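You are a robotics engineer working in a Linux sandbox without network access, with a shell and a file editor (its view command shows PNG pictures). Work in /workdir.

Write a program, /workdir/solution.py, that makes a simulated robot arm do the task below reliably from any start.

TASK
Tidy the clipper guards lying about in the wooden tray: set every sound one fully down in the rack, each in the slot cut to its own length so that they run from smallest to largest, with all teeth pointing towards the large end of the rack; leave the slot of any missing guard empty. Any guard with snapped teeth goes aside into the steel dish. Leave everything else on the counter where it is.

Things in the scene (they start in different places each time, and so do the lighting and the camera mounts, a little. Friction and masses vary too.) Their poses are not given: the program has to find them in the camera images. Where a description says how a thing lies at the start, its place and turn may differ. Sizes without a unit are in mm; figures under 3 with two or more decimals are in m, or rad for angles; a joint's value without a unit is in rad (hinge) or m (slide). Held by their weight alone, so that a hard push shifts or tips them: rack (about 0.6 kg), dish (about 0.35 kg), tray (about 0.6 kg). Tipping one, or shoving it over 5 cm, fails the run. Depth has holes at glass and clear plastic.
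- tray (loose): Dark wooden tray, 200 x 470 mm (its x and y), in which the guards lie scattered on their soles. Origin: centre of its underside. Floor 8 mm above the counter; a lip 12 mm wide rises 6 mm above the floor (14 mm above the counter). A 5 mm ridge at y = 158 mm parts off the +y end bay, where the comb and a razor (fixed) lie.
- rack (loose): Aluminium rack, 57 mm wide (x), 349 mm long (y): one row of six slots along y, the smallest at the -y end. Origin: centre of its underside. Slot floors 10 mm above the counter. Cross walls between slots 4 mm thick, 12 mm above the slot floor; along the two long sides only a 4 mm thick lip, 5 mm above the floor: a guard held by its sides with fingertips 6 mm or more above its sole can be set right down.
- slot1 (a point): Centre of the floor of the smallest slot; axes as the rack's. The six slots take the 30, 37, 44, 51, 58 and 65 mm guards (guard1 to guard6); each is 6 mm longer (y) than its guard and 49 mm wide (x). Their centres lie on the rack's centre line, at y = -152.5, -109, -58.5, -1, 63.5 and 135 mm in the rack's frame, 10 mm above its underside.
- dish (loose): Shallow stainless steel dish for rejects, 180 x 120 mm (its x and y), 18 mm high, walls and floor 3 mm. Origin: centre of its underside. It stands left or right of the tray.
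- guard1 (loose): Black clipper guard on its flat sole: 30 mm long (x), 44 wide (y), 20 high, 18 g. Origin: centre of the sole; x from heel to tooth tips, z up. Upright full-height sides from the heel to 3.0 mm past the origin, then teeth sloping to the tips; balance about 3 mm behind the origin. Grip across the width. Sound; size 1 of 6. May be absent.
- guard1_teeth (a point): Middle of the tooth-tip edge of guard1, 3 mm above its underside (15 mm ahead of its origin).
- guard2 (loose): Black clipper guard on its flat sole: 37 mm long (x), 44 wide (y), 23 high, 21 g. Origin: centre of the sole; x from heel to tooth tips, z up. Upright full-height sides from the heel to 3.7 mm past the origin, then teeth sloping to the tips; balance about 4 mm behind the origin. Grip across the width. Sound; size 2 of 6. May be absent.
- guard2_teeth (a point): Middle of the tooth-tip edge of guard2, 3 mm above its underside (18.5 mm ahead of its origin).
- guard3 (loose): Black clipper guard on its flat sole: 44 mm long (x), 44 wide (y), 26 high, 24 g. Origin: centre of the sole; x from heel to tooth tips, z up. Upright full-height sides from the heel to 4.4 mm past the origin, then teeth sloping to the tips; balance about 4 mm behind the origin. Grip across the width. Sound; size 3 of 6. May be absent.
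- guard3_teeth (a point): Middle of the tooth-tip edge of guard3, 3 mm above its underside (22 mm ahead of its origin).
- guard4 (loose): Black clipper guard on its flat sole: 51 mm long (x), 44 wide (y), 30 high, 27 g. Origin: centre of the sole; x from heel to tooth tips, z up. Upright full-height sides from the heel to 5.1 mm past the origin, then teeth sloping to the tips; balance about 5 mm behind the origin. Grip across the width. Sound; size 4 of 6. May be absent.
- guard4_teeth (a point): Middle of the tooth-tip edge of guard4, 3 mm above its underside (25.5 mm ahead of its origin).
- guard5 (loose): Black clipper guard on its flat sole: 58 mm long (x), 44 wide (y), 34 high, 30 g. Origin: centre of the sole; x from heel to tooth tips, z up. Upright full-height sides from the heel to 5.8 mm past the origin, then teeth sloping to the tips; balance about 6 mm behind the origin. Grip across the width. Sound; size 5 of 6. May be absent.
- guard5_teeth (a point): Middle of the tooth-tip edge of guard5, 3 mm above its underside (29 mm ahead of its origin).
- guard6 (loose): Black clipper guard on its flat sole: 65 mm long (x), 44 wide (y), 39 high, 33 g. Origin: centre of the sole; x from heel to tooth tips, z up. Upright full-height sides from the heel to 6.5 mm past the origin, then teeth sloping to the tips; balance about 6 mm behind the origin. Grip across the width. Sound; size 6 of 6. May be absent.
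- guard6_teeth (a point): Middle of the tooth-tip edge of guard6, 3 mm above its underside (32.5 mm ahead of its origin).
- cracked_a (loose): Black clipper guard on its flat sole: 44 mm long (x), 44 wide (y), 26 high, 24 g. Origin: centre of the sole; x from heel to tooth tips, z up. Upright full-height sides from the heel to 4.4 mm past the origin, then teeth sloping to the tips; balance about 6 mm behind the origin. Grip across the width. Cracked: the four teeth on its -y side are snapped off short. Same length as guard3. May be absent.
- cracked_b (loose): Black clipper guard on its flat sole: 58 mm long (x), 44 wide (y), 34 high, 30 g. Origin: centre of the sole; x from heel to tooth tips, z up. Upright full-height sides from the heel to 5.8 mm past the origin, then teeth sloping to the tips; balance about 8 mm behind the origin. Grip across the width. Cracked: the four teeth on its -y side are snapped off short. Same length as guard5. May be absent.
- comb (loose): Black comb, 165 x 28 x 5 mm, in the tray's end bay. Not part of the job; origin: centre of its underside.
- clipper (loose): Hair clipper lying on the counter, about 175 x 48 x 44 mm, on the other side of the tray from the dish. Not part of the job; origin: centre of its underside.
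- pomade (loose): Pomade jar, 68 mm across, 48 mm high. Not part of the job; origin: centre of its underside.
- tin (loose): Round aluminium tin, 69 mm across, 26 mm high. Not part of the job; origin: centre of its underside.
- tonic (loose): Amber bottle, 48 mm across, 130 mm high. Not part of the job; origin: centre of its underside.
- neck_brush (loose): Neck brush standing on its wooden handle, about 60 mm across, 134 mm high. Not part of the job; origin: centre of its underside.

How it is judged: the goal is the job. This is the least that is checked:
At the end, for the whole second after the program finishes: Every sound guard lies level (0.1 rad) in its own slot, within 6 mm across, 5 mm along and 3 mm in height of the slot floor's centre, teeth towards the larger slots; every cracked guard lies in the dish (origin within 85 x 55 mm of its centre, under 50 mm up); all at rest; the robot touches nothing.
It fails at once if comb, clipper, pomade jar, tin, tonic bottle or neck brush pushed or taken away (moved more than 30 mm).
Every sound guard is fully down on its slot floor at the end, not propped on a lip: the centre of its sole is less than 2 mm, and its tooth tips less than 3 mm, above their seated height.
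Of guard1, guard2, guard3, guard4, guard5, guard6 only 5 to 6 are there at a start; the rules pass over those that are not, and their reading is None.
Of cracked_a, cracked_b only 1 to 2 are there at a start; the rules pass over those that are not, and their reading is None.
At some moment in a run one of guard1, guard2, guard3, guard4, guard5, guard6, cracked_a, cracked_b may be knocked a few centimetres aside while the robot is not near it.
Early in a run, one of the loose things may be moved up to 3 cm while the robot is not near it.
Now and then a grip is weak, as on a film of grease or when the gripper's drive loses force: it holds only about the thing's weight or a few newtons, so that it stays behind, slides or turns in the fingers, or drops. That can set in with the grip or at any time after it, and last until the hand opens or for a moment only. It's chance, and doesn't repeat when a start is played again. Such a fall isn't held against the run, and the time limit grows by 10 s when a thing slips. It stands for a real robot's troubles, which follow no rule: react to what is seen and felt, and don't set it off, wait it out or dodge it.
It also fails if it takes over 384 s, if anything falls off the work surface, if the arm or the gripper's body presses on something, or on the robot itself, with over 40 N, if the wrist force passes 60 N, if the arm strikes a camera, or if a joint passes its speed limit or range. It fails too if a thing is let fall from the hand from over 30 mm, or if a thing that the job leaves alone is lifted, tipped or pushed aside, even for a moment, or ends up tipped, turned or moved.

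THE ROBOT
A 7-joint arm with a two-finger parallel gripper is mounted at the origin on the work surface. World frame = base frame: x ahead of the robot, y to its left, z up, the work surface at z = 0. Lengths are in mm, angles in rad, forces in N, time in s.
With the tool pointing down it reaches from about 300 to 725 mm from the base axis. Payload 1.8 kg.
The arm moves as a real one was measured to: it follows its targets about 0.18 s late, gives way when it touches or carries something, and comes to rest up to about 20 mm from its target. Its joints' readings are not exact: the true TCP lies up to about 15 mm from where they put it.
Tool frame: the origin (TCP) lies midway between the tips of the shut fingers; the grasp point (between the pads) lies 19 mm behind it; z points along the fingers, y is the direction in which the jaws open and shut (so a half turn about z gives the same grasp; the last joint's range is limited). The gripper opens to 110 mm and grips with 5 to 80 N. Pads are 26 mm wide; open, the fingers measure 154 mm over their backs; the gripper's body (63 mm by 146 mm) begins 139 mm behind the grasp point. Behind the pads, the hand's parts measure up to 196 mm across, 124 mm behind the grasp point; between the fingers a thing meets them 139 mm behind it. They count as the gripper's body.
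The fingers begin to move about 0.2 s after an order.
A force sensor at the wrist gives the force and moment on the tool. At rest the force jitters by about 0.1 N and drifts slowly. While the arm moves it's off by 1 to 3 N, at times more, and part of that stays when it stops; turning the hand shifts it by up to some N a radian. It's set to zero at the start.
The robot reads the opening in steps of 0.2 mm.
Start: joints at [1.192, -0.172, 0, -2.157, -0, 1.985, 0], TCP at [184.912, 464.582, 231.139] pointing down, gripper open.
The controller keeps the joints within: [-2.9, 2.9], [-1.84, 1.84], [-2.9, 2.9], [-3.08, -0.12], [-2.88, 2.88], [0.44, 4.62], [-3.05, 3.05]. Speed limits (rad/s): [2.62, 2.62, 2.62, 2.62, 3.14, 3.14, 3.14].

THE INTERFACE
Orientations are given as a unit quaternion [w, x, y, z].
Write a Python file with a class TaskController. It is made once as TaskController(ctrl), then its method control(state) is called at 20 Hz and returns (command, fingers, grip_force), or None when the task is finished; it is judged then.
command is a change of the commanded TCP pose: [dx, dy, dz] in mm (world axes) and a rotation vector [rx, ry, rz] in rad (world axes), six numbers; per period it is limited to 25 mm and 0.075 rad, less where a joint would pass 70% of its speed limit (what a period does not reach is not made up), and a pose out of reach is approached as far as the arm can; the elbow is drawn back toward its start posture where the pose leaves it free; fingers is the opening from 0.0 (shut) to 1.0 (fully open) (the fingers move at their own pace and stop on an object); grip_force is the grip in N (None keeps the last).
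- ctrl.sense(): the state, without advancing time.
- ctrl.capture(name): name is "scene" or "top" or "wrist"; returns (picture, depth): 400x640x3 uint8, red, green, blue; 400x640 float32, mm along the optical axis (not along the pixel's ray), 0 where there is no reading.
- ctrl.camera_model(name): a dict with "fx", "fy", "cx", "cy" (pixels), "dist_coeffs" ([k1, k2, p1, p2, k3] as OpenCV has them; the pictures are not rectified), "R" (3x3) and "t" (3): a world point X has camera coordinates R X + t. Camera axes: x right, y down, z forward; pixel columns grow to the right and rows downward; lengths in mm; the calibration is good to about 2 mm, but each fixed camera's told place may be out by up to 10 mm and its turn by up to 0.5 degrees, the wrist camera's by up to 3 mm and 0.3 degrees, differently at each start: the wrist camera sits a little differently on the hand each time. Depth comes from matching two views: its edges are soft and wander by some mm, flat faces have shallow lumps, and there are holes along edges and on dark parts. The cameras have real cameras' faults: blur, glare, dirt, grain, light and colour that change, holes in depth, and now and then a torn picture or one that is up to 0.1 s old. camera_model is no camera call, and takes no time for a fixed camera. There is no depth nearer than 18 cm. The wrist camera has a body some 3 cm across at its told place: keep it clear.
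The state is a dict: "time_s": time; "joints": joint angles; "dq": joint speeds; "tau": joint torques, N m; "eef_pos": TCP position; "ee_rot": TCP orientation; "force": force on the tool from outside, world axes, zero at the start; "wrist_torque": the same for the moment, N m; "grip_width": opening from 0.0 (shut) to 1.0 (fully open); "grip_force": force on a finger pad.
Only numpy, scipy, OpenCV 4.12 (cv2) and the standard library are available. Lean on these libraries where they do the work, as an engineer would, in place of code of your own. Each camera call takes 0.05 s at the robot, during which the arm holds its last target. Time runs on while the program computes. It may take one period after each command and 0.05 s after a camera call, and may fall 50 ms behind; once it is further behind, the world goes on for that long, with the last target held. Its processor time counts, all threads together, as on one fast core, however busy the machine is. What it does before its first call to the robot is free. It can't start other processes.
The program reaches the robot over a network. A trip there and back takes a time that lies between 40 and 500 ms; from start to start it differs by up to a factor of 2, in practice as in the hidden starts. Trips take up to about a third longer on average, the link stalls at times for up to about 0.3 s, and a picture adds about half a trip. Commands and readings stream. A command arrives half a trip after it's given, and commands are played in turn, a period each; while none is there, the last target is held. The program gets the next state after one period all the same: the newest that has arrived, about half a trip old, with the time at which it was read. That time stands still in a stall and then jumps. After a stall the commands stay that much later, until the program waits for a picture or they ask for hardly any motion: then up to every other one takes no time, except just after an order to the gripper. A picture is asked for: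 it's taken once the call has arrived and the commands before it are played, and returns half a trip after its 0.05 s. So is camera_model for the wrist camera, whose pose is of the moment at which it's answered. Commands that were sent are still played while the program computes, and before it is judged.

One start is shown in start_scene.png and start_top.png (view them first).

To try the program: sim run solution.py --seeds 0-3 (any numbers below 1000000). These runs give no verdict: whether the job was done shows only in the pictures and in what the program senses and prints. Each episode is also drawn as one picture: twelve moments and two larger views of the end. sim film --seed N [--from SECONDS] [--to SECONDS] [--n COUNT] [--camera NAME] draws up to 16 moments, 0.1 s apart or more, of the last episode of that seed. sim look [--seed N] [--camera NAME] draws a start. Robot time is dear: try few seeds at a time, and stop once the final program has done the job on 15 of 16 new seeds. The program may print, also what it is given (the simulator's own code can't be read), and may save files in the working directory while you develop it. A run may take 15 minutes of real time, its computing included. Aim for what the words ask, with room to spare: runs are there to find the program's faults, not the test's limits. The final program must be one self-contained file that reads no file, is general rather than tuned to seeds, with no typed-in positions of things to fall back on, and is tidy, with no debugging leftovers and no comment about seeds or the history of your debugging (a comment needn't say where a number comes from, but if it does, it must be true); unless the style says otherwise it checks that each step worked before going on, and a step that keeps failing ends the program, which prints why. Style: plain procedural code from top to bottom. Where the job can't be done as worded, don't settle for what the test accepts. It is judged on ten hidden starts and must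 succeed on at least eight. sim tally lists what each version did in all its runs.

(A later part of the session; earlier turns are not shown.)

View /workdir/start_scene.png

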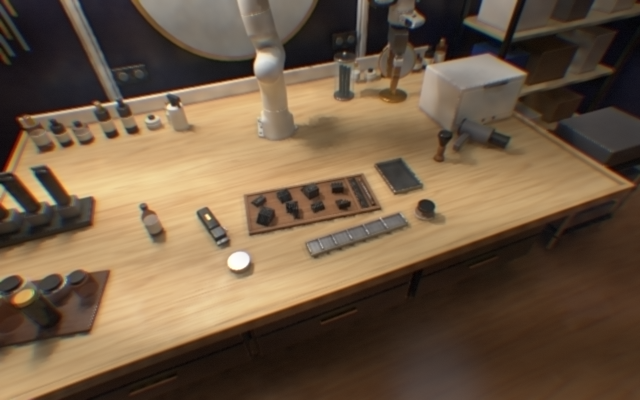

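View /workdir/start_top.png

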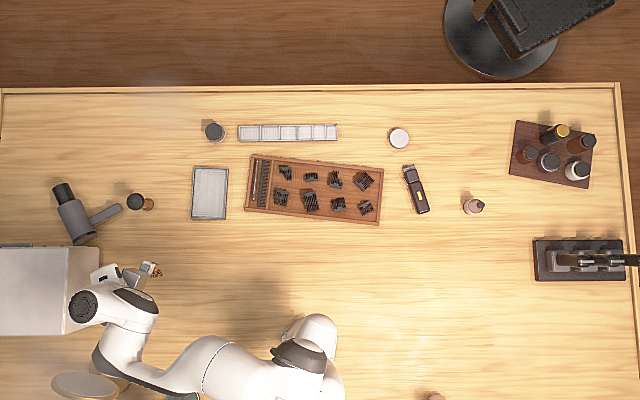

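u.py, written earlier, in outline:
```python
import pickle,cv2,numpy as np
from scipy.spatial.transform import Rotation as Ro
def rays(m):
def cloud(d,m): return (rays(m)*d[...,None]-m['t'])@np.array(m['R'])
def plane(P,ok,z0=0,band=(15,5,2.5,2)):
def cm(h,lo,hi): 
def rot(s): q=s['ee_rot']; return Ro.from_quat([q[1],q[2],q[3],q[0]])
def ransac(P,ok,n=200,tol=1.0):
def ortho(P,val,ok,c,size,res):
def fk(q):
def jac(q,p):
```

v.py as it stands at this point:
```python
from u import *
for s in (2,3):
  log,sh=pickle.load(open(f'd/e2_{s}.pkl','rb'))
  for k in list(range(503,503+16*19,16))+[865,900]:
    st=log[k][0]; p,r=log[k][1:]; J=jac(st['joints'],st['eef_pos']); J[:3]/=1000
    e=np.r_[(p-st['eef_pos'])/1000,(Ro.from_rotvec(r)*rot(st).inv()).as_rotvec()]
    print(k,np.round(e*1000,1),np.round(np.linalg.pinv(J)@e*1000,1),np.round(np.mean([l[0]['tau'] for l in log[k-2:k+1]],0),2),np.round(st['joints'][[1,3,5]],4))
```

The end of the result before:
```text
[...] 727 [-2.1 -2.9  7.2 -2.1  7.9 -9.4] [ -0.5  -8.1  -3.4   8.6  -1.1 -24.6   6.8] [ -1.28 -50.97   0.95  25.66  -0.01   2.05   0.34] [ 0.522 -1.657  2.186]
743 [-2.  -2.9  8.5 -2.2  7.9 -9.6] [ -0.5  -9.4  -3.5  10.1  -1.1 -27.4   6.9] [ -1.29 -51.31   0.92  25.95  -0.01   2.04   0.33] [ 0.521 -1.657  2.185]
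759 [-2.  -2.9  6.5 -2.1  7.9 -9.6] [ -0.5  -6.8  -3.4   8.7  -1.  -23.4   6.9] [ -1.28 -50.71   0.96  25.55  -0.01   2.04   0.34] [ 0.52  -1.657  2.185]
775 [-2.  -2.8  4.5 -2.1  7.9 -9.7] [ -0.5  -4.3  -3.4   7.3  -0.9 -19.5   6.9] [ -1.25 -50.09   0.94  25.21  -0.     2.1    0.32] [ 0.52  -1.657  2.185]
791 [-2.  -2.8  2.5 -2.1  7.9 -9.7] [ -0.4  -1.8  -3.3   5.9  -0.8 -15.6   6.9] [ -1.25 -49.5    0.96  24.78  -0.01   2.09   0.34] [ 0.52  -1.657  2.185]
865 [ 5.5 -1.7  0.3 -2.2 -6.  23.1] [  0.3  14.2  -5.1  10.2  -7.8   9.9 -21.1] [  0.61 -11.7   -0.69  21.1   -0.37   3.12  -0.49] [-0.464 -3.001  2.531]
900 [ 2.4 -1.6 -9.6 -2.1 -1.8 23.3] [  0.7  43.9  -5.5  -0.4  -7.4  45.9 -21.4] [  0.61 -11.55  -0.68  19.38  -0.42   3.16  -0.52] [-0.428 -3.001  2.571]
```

```bash
cd /workdir; cat > arm.py <<'E'
from u import *
KQ=np.diag([40,30,50,25,35,25,10.]);KX=np.diag([400,400,400,15,15,15.]);DQ=np.diag([4,6,5,5,3,2,1.]);DX=np.diag([37,37,37,2,2,2.])
Q0=np.array([1.192,-0.172,0,-2.157,0,1.985,0])
def kin(q):
    R=np.eye(3);p=np.zeros(3);Z=[];O=[]
    for (a,d,al),th in zip(DH,q):
        c,s=np.cos(th),np.sin(th);ca=float(al==0)
        p=p+R@[a,-al*d,d*ca];R=R@np.array([[c,-s,0],[s*ca,c*ca,-al],[s*al,c*al,ca]]);Z.append(R[:,2]);O.append(p)
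    Z=np.array(Z);O=np.array(O);t=p+R[:,2]*348.3;f=p+R[:,2]*107
    return t,R,np.vstack([np.cross(Z,t-O).T/1000,Z.T]),np.vstack([np.cross(Z,f-O).T/1000,Z.T])
def ik(q,p,R,kn):
    for it in range(2):
        t,Rq,J,_=kin(q);e=np.r_[(p-t)/1000,Ro.from_matrix(R@Rq.T).as_rotvec()];Ji=np.linalg.pinv(J)
        q=q+Ji@e+((np.eye(7)-Ji@J)@(Q0-q)*kn if it==0 else 0)
    return q
if __name__=='__main__':
  log,sh=pickle.load(open(f'd/e2_2.pkl','rb'))
  Q=np.array([l[0]['joints'] for l in log])
  for kn in (0.01,0.02,0.03,.05,.1):
    q=log[0][0]['joints'].copy();C=[]
    for st,p,r in log: q=ik(q,p,Ro.from_rotvec(r).as_matrix(),kn);C.append(q)
    C=np.array(C);print(kn,(C[:-8]-Q[8:]).std(0),Q[[520,560,600,700,800],2],C[[514,554,594,694,794],2])
E
python3 arm.py
```

```text
0.01 [0.146 0.086 0.139 0.092 0.261 0.055 0.185] [-0.119 -0.063 -0.041 -0.027 -0.025] [-0.642 -0.617 -0.608 -0.595 -0.591]
0.02 [0.154 0.084 0.145 0.092 0.244 0.054 0.178] [-0.119 -0.063 -0.041 -0.027 -0.025] [-0.604 -0.59  -0.59  -0.59  -0.59 ]
0.03 [0.163 0.083 0.154 0.092 0.236 0.054 0.175] [-0.119 -0.063 -0.041 -0.027 -0.025] [-0.594 -0.585 -0.589 -0.59  -0.59 ]
0.05 [0.175 0.082 0.164 0.092 0.23  0.054 0.172] [-0.119 -0.063 -0.041 -0.027 -0.025] [-0.589 -0.583 -0.589 -0.59  -0.59 ]
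0.1 [0.185 0.08  0.174 0.092 0.226 0.053 0.17 ] [-0.119 -0.063 -0.041 -0.027 -0.025] [-0.587 -0.583 -0.59  -0.59  -0.591]
```

```bash
cd /workdir; sed -i 's/@(Q0-q)\*kn/@((Q0-q)*[0,0,1,0,0,0,0])*kn/' arm.py; sed -i 's/(0.01,0.02,0.03,.05,.1)/(0.02,.05,.08,.1,.15,.2)/' arm.py; python3 arm.py
```

```text
0.02 [0.052 0.067 0.048 0.092 0.03  0.045 0.122] [-0.119 -0.063 -0.041 -0.027 -0.025] [-0.204 -0.142 -0.099 -0.041 -0.013]
0.05 [0.044 0.066 0.034 0.091 0.02  0.045 0.122] [-0.119 -0.063 -0.041 -0.027 -0.025] [-0.081 -0.032 -0.013 -0.002  0.003]
0.08 [0.065 0.066 0.056 0.091 0.024 0.045 0.123] [-0.119 -0.063 -0.041 -0.027 -0.025] [-0.033 -0.007 -0.002 -0.001  0.003]
0.1 [0.074 0.066 0.065 0.091 0.026 0.045 0.123] [-0.119 -0.063 -0.041 -0.027 -0.025] [-0.018 -0.003 -0.    -0.001  0.003]
0.15 [0.086 0.066 0.077 0.091 0.029 0.045 0.125] [-0.119 -0.063 -0.041 -0.027 -0.025] [-0.005 -0.    -0.    -0.     0.003]
0.2 [0.093 0.066 0.084 0.091 0.031 0.045 0.126] [-0.119 -0.063 -0.041 -0.027 -0.025] [-0.002 -0.    -0.    -0.     0.003]
```

```bash
cd /workdir; cat > fitarm.py <<'E'
from arm import *
from scipy.optimize import least_squares
def stepq(q,qc,f,dt,v,bias=0):
    _,_,_,Jf=kin(q);K=KQ+Jf.T@KX@Jf;D=DQ+Jf.T@DX@Jf;A=D+dt*K;b=K@(qc-q)+bias
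    v=v.copy()
    for it in range(12):
        for i in range(7):
            r=b[i]-A[i]@v+A[i,i]*v[i]; v[i]=np.sign(r)*max(abs(r)-f[i],0)/A[i,i]
    return q+v*dt,v
if __name__=='__main__':
  log,sh=pickle.load(open(f'd/e2_2.pkl','rb')); log=log[:870]
  Q=np.array([l[0]['joints'] for l in log]);T=np.array([l[0]['time_s'] for l in log]);P=np.array([l[0]['eef_pos'] for l in log])
  V=np.array([l[0]['dq'] for l in log])
  cache={}
  def sim(x):
    f=x[:7];kn=x[7]
    if kn not in cache:
        q=Q[0].copy();C=[]
        for st,p,r in log: q=ik(q,p,Ro.from_rotvec(r).as_matrix(),kn);C.append(q)
        cache[kn]=np.array(C)
    C=cache[kn]; Tc=np.concatenate([np.arange(len(s))*.05+np.median((s-np.arange(len(s))*.05)[1:] if len(s)>1 else s) for s in np.split(T,np.nonzero(np.diff(T)>.33)[0]+1)])
    Tc=np.maximum.accumulate(Tc); ts=np.arange(0,T[-1]+.1,.05); Cs=np.array([np.interp(ts,Tc+x[8],C[:,i]) for i in range(7)]).T
    q=Q[0].copy();v=np.zeros(7);o=[]
    for c in Cs: q,v=stepq(q,c,f,.05,v,np.r_[0,x[9],0,x[10],0,x[11],0]);o.append(q)
    o=np.array(o); return np.array([np.interp(T,ts,o[:,i]) for i in range(7)]).T
  w=1/(1+np.abs(V).max(1)/.05)
  r=least_squares(lambda x:((sim(x)-Q)*w[:,None]).ravel()*1000,[1.25,1.2,.95,1.2,.4,.5,.5,.04,.3,0.01,0.01,0.01],loss='soft_l1',diff_step=1e-2,max_nfev=12,x_scale=[1]*7+[.05,.3,1,1,1])
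  print(r.x); S=sim(r.x); E=np.array([kin(s)[0] for s in S])-P; k=np.abs(V).max(1)<.05; print(E[k].std(0),(S-Q)[k].std(0))
  plot([(f'j{i+1}',np.clip((S-Q)[:,i]*k,-.03,.03)) for i in range(7)]+[('xyz',(E*k[:,None]).T)],'m.png',h=110)
E
time python3 fitarm.py
```

```text
[ 0.95   1.192  1.078  0.823  0.547  0.598  0.433  0.045  0.544  1.167 -0.889 -0.052]
[0.478 1.534 0.587] [0.012 0.003 0.013 0.003 0.006 0.003 0.004]

real	1m26.764s
user	1m28.742s
sys	0m0.192s
```

```bash
cd /workdir; cat > ctl.py <<'E'
from fitarm import *
import sys
from multiprocessing import Pool
F=np.array([1.15,1.19,1.0,.82,.5,.6,.47])
def down(a): return (Ro.from_euler('z',a)*Ro.from_euler('x',np.pi)).as_matrix()
def trial(a):
    seed,(al,eps,ki,kr,ff)=a; rng=np.random.default_rng(seed)
    f=F*rng.uniform(.85,1.15,7); delay=rng.integers(5,12)
    tgt=np.array([rng.uniform(430,700),rng.uniform(-200,200),48]); R=down(rng.choice([-1.57,1.57])); p0=tgt+[rng.uniform(-180,0),rng.uniform(-200,200),25]
    q=np.array([0,.2,0,-2,0,2.2,0.])
    for i in range(10): q=ik(q,p0,R,.5)
    qc=q.copy();v=np.zeros(7);hist=[q]*delay; I=np.zeros(6); S=dict(q=q,qc=qc,v=v,I=I,n=0)
    def tick(p,mask,vel=np.zeros(3)):
        t,Rq,J,Jf=kin(hist[-delay]); e=np.r_[(p-t)/1000,Ro.from_matrix(R@Rq.T).as_rotvec()]*mask
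        S['I']=S['I']+.05*np.clip(e,-np.r_[[.004]*3,[.02]*3],np.r_[[.004]*3,[.02]*3])*np.r_[[ki]*3,[kr]*3]
        K=KQ+Jf.T@KX@Jf; d=np.linalg.pinv(J)@(e+np.r_[vel/1000*ff,0,0,0])
        off=S['I']+J@np.linalg.solve(K,al*F*np.tanh(d/(eps*np.array([1,1,1.5,2,3,3,5]))))
        S['qc']=ik(S['qc'],p+off[:3]*1000,Ro.from_rotvec(off[3:]).as_matrix()@R,.045)
        S['q'],S['v']=stepq(S['q'],S['qc'],f,.05,S['v'],kin(S['q'])[2][2]*-1.5);hist.append(S['q']);S['n']+=1
        return p-t
    def settle(p,tol):
        ok=0
        for i in range(80):
            e=tick(p,np.ones(6)); ok=ok+1 if np.abs(e[:2]).max()<tol and abs(e[2])<2.5 else 0
            if ok>=4: break
        return i*.05
    for i in range(1,41): tick(p0+(tgt-p0)*(1-np.cos(np.pi*i/40))/2,np.zeros(6))
    for i in range(delay+3): tick(tgt,np.zeros(6))
    t1=settle(tgt,1.5); tgt=tgt+[*rng.normal(0,2,2),0]; t2=settle(tgt,.7); E=[]
    for i in range(1,70):
        tick(tgt-[0,0,i*.6],np.array([1,1,0,1,1,1]),np.array([0,0,-12.])); t,Rq,_,_=kin(S['q'])
        if 22<t[2]<36: E.append(np.r_[t[:2]-tgt[:2],Ro.from_matrix(R@Rq.T).as_rotvec()*100])
    return np.r_[t1,t2,np.abs(E).max(0)]
if __name__=='__main__':
  with Pool(4) as P:
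    for c in eval(sys.argv[1]):
        r=np.array(P.map(trial,[(s,c) for s in range(32)])); print(c,r.mean(0).round(2),r.max(0).round(2))
E
export OMP_NUM_THREADS=1 OPENBLAS_NUM_THREADS=1; time python3 ctl.py "[(0,1,1,1,0),(0,1,1.6,1,0),(0,1,1.6,0,0),(.5,.002,1,.7,.2),(.8,.002,1,.7,.2),(.8,.001,.7,.5,.2),(.8,.004,.7,.5,.3),(.6,.001,.7,.5,.2),(.6,.001,1,.5,0),(.6,.001,1,.5,.5)]"
```

```text
(0, 1, 1, 1, 0) [2.13 2.49 3.43 0.71 0.2  0.95 0.15] [2.8  3.95 5.36 2.18 0.69 2.16 0.72]
(0, 1, 1.6, 1, 0) [1.94 2.9  2.94 0.55 0.18 0.76 0.14] [3.95 3.95 5.69 1.42 0.69 2.08 0.75]
(0, 1, 1.6, 0, 0) [1.29 3.33 5.31 0.86 0.54 1.35 1.29] [2.   3.95 9.15 2.28 1.25 1.7  1.99]
(0.5, 0.002, 1, 0.7, 0.2) [1.5  2.31 2.21 0.63 0.2  0.63 0.14] [2.25 3.95 3.92 1.39 0.47 1.39 0.46]
(0.8, 0.002, 1, 0.7, 0.2) [1.15 2.28 1.15 0.61 0.13 0.37 0.23] [2.15 3.95 2.84 1.29 0.31 1.17 0.57]
(0.8, 0.001, 0.7, 0.5, 0.2) [1.52 2.4  0.98 0.7  0.12 0.31 0.26] [3.95 3.95 1.94 2.4  0.32 0.76 0.8 ]
(0.8, 0.004, 0.7, 0.5, 0.3) [1.82 2.05 1.9  0.58 0.21 0.5  0.21] [3.2  3.95 3.37 1.29 0.49 1.09 0.54]
(0.6, 0.001, 0.7, 0.5, 0.2) [1.53 2.38 1.71 0.71 0.18 0.52 0.19] [3.3  3.95 3.04 1.73 0.51 1.11 0.5 ]
(0.6, 0.001, 1, 0.5, 0) [1.23 2.44 2.34 0.81 0.18 0.7  0.22] [2.2  3.95 3.8  2.37 0.42 1.16 0.84]
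(0.6, 0.001, 1, 0.5, 0.5) [1.23 2.44 1.71 0.81 0.17 0.47 0.21] [2.2  3.95 3.34 2.57 0.4  1.12 0.84]

real	0m37.821s
user	2m16.440s
sys	0m0.341s
```

```bash
cd /workdir; python3 - <<'E'
s=open('ctl.py').read()
a=s.index("        K=KQ+Jf.T@KX@Jf; d=");b=s.index("        S['qc']=ik")
s=s[:a]+"""        K=KQ+Jf.T@KX@Jf; ref=np.r_[p/1000,0,0,0]+S['I']; d=np.linalg.pinv(J)@(ref-S.get('ref',ref)); S['ref']=ref
        N=np.eye(7)-np.linalg.pinv(J)@J; d+=ff*N[:,2]*-hist[-delay][2]*.03
        S['s']=np.clip(S.get('s',0)+d/(eps*np.array([1,1,1.5,2,3,3,3])),-1,1)
        off=S['I']+J@np.linalg.solve(K,al*F*S['s']+J[2]*1.5)
"""+s[b:]
s=s.replace("for i in range(delay+3): tick(tgt,np.zeros(6))","for i in range(delay+6): tick(tgt,np.zeros(6))")
s=s.replace("t2=settle(tgt,.7)","[tick(tgt,np.zeros(6)) for i in range(delay+6)]; t2=settle(tgt,.7)")
open('ctl2.py','w').write(s)
E
export OMP_NUM_THREADS=1 OPENBLAS_NUM_THREADS=1; time python3 ctl2.py "[(1,.0005,.7,.5,0),(1,.0005,.7,.5,1),(.9,.0005,.7,.5,0),(.9,.0002,.7,.5,0),(.9,.0002,1,.5,0),(.9,.0002,1,.2,0),(.9,.0002,1,.5,1),(.8,.0002,1,.5,0),(.9,.0001,.7,.5,0),(.9,.001,1,.5,0)]"
```

```text
(1, 0.0005, 0.7, 0.5, 0) [0.66 1.88 0.49 1.25 0.13 0.08 0.33] [2.3  3.95 1.15 3.3  0.63 0.23 0.98]
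(1, 0.0005, 0.7, 0.5, 1) [0.44 1.   0.37 0.31 0.08 0.08 0.11] [1.5  3.95 1.25 0.93 0.22 0.21 0.39]
(0.9, 0.0005, 0.7, 0.5, 0) [0.5  1.63 0.5  1.07 0.12 0.13 0.23] [1.8  3.95 1.38 3.05 0.38 0.42 0.6 ]
(0.9, 0.0002, 0.7, 0.5, 0) [0.72 1.91 0.53 1.32 0.13 0.12 0.31] [3.95 3.95 1.27 4.79 0.67 0.39 0.86]
(0.9, 0.0002, 1, 0.5, 0) [0.82 1.9  0.5  1.5  0.12 0.12 0.3 ] [3.95 3.95 1.22 4.18 0.53 0.38 0.64]
(0.9, 0.0002, 1, 0.2, 0) [0.77 1.99 0.5  1.34 0.15 0.12 0.27] [3.95 3.95 1.24 2.48 0.57 0.38 0.66]
(0.9, 0.0002, 1, 0.5, 1) [0.49 0.91 0.46 0.27 0.08 0.12 0.12] [1.1  3.9  1.25 1.45 0.35 0.43 0.46]
(0.8, 0.0002, 1, 0.5, 0) [0.57 1.79 0.79 1.16 0.12 0.21 0.27] [3.45 3.95 1.81 3.   0.55 0.61 0.85]
(0.9, 0.0001, 0.7, 0.5, 0) [0.69 1.87 0.53 1.35 0.16 0.12 0.29] [3.55 3.95 1.13 2.94 0.91 0.41 0.86]
(0.9, 0.001, 1, 0.5, 0) [0.61 1.71 0.57 1.2  0.14 0.13 0.27] [3.3  3.95 1.55 2.98 0.37 0.43 0.85]

real	0m42.732s
user	2m33.878s
sys	0m0.208s
```

```bash
cd /workdir; cat > v.py <<'E'
from u import *
for s,f in ((1,'ex1'),(2,'e2_2'),(3,'e2_3'),(6,'e2_6')):
  log,sh=pickle.load(open(f'd/{f}.pkl','rb')); o=[]
  for n,im,d,m,st in [x for x in sh if x[0]=='wrist'][:10]:
    T=rot(st).inv().apply(cloud(d,m).reshape(-1,3)-st['eef_pos']).reshape(400,640,3); r=[]
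    for sg in (-1,1):
      Q=T[(d>0)&(d<260)&(T[...,1]*sg>0)]
      f=Q[(abs(Q[:,0])<7)&(Q[:,2]>-30)&(Q[:,2]<-12)&(abs(Q[:,1])<60)]; y=np.median(f[:,1])
      g=Q[(Q[:,0]>5)&(Q[:,2]>-25)&(Q[:,2]<-12)&(abs(Q[:,1])>59)&(abs(Q[:,1])<63)]
      k=(abs(Q[:,0])<7)&(abs(Q[:,1]-y)<1.5)&(Q[:,2]>-25)
      r.append([np.median(g[:,0]),y,np.percentile(Q[k,2],95)])
    o.append(np.r_[np.mean(r,0),np.diff(r,axis=0)[0]])
  print(s,np.mean(o,0),np.std(o,0))
  if s==3:
    Q=T[(d>0)&(d<260)]; im=np.zeros((700,1500,3),np.uint8)
    for x,y,z in Q:
        if abs(y)<100: im[int(600+z*8)%700,int(750+y*7)]=(255,255,255) if x>8 else (0,200,0); im[int(600+z*8)%700,int(750+x*8)]=(0,0,255) if y>0 else (255,100,0)
    cv2.imwrite('m2.png',im)
o=[]
for s in (2,3,6):
  log,sh=pickle.load(open(f'd/e2_{s}.pkl','rb'));r=[]
  for i in (2,3,8):
    n,im,d,m,st=sh[i]; P=cloud(d,m); ok=(d>0)&(P[...,2]<70); c,mu,sd=ransac(P,ok);h=P[...,2]-(P[...,:2]-mu)@c[:2]-c[2]
    r.append(cm(np.where(d>0,h,np.nan),-10,45))
  o.append(np.hstack(r))
cv2.imwrite('m.png',np.vstack(o))
E
python3 v.py
```

View /workdir/m.png

View /workdir/m2.png

```text
1 [ 10.548  -1.605  -4.594  -0.694 110.183  -0.706] [0.135 0.041 0.407 0.282 0.14  1.097]
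2 [  9.52    1.236  -3.396   0.291 110.483  -1.149] [0.138 0.095 0.558 0.209 0.155 1.338]
3 [ 11.847   0.58   -5.944  -0.042 109.759   0.685] [0.059 0.101 0.714 0.153 0.145 1.496]
6 [ 11.459   1.428  -6.052  -0.285 110.232  -0.916] [0.114 0.063 0.504 0.175 0.171 1.002]
```

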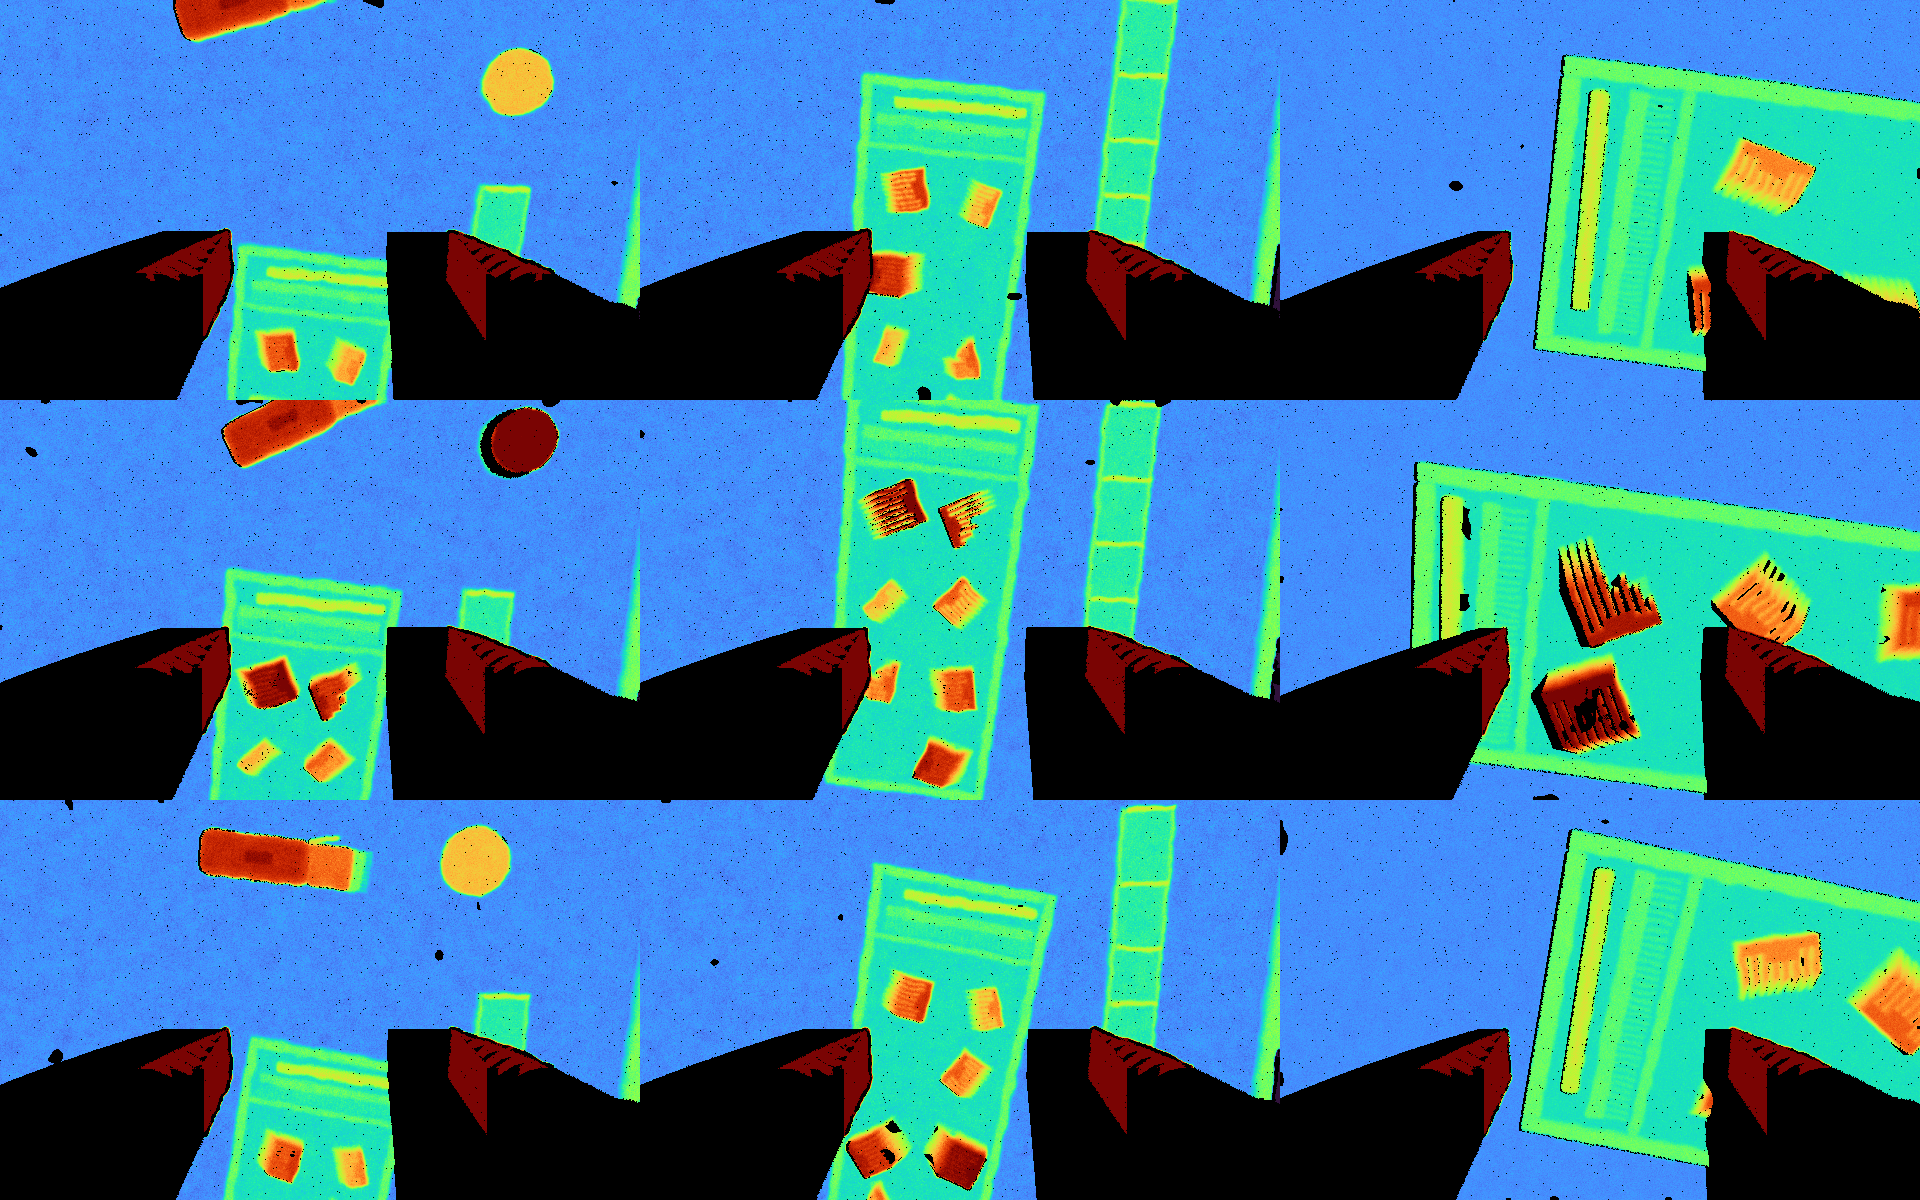

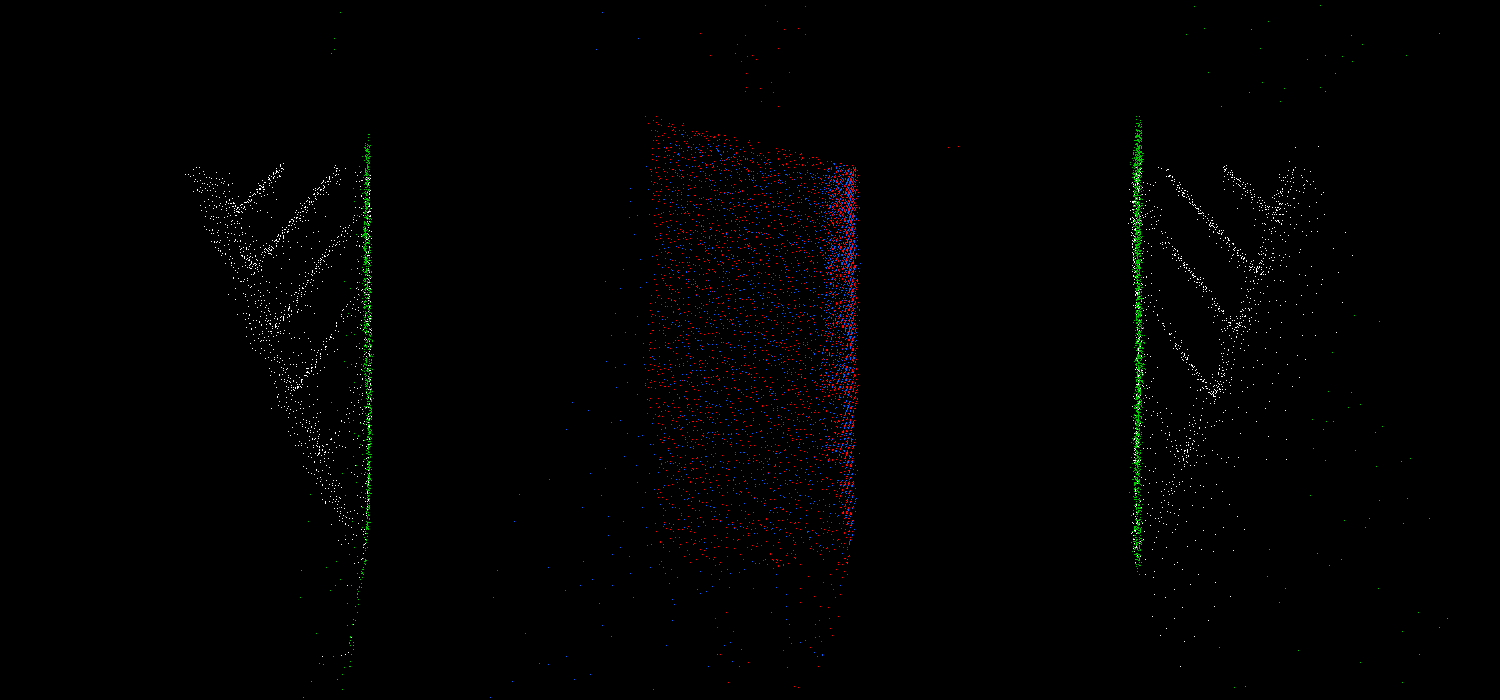

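```bash
cd /workdir; cat > v.py <<'E'
from u import *
from scipy import ndimage as ni
o=[]
for f,i in (('ex1',6),('ex1',9),('ex1',11),('e2_3',8),('e2_3',6),('e2_2',7),('e2_6',7)):
  log,sh=pickle.load(open(f'd/{f}.pkl','rb')); n,im,d,m,st=sh[i]; P=cloud(d,m); ok=(d>0)&(P[...,2]<60); c,mu,sd=ransac(P,ok)
  nrm=np.r_[-c[:2],1];nrm/=np.linalg.norm(nrm); C=Ro.align_vectors([[0,0,1]],[nrm])[0].as_matrix(); P=(P-np.r_[mu,c[2]])@C.T
  if c[2]<10: P[...,2]-=8
  lab,n=ni.label(cv2.morphologyEx((ok&(P[...,2]>9)).astype(np.uint8),cv2.MORPH_CLOSE,np.ones((7,7))))
  for j,sl in enumerate(ni.find_objects(lab)):
    if sl[0].start==0 or sl[1].start==0 or sl[1].stop==640 or sl[0].stop>228: continue
    Q=P[(lab==j+1)&ok]; 
    if len(Q)<1500: continue
    H=np.percentile(Q[:,2],93)
    if H<17: continue
    T=Q[Q[:,2]>H-6]; r=cv2.minAreaRect(T[:,:2].astype(np.float32)); a=np.radians(r[2])+(np.pi/2 if r[1][0]>r[1][1] else 0)
    Q=P[cv2.dilate((lab==j+1).astype(np.uint8),np.ones((15,15)))>0]; Q=Q[Q[:,2]<50]
    L=(Q-np.r_[r[0],0])@Ro.from_euler('z',a).as_matrix()
    if np.median(L[(L[:,2]>5)&(L[:,2]<H-6),0])<0: L[:,:2]*=-1
    im=np.zeros((250,400,3),np.uint8); 
    for g in range(0,400,50): im[:,g]=60
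    for g in range(25,250,50): im[g]=60
    for x,y,z in L[abs(L[:,1])<18]:
        u,v=int(150+x*5),int(225-z*5)
        if 0<=u<400 and 0<=v<250: im[v,u]=(0,255,255) if y>0 else (255,150,0)
    cv2.putText(im,f'{H:.1f}',(5,14),0,.5,(255,255,255)); o.append(im)
print(len(o)); o=(o*2)[:16]
cv2.imwrite('m.png',np.vstack([np.hstack(o[i:i+4]) for i in range(0,16,4)]))
E
python3 v.py
```

View /workdir/m.png

```text
7
Traceback (most recent call last):
  File "/workdir/v.py", line 27, in <module>
    cv2.imwrite('m.png',np.vstack([np.hstack(o[i:i+4]) for i in range(0,16,4)]))
                        ~~~~~~~~~^^^^^^^^^^^^^^^^^^^^^^^^^^^^^^^^^^^^^^^^^^^^^^
ValueError: all the input array dimensions except for the concatenation axis must match exactly, but along dimension 1, the array at index 0 has size 1600 and the array at index 3 has size 800
```

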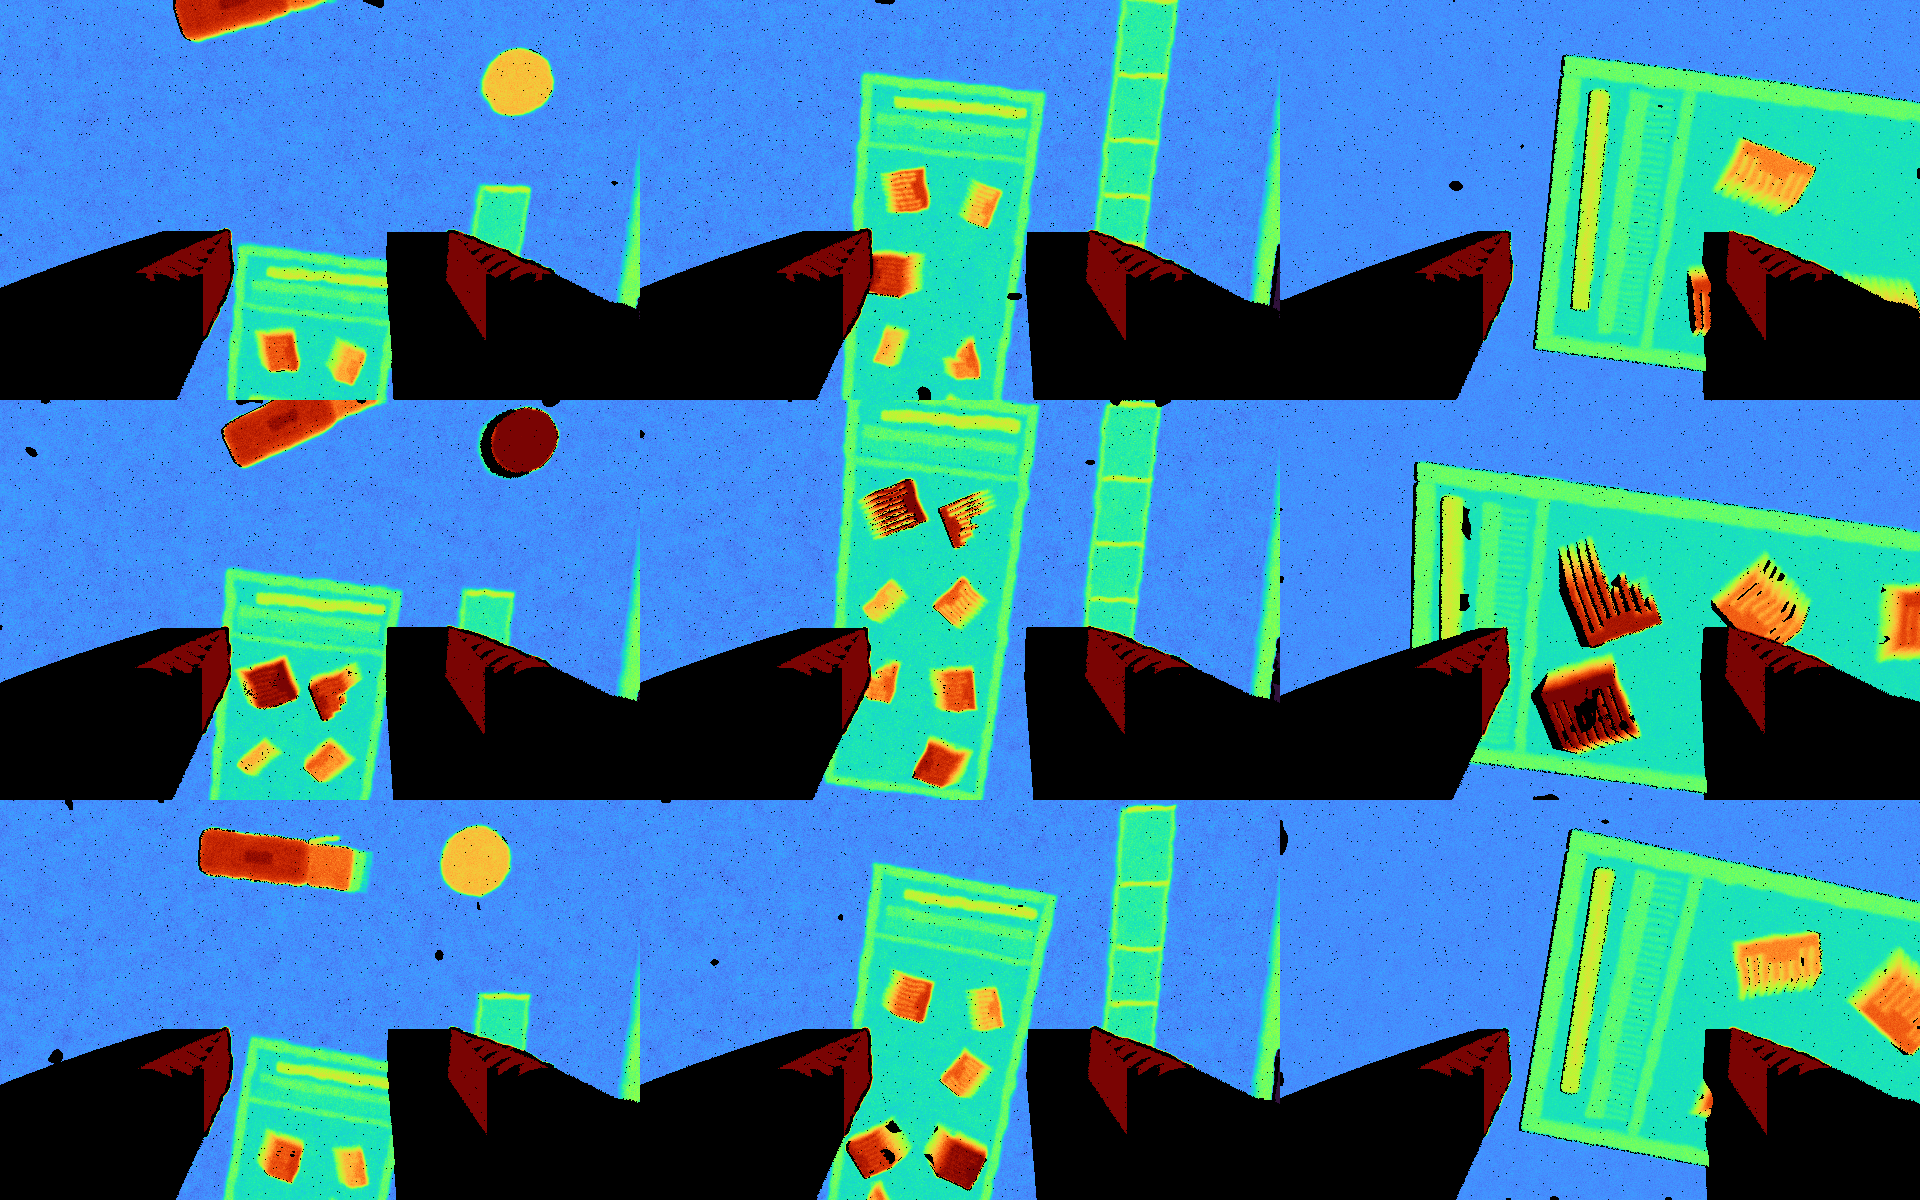

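```bash
cd /workdir; sed -i 's/o=(o\*2)\[:16\]/o=(o*2)[:8]/; s/range(0,16,4)/range(0,8,4)/' v.py; python3 v.py
```

View /workdir/m.png

```text
7
```

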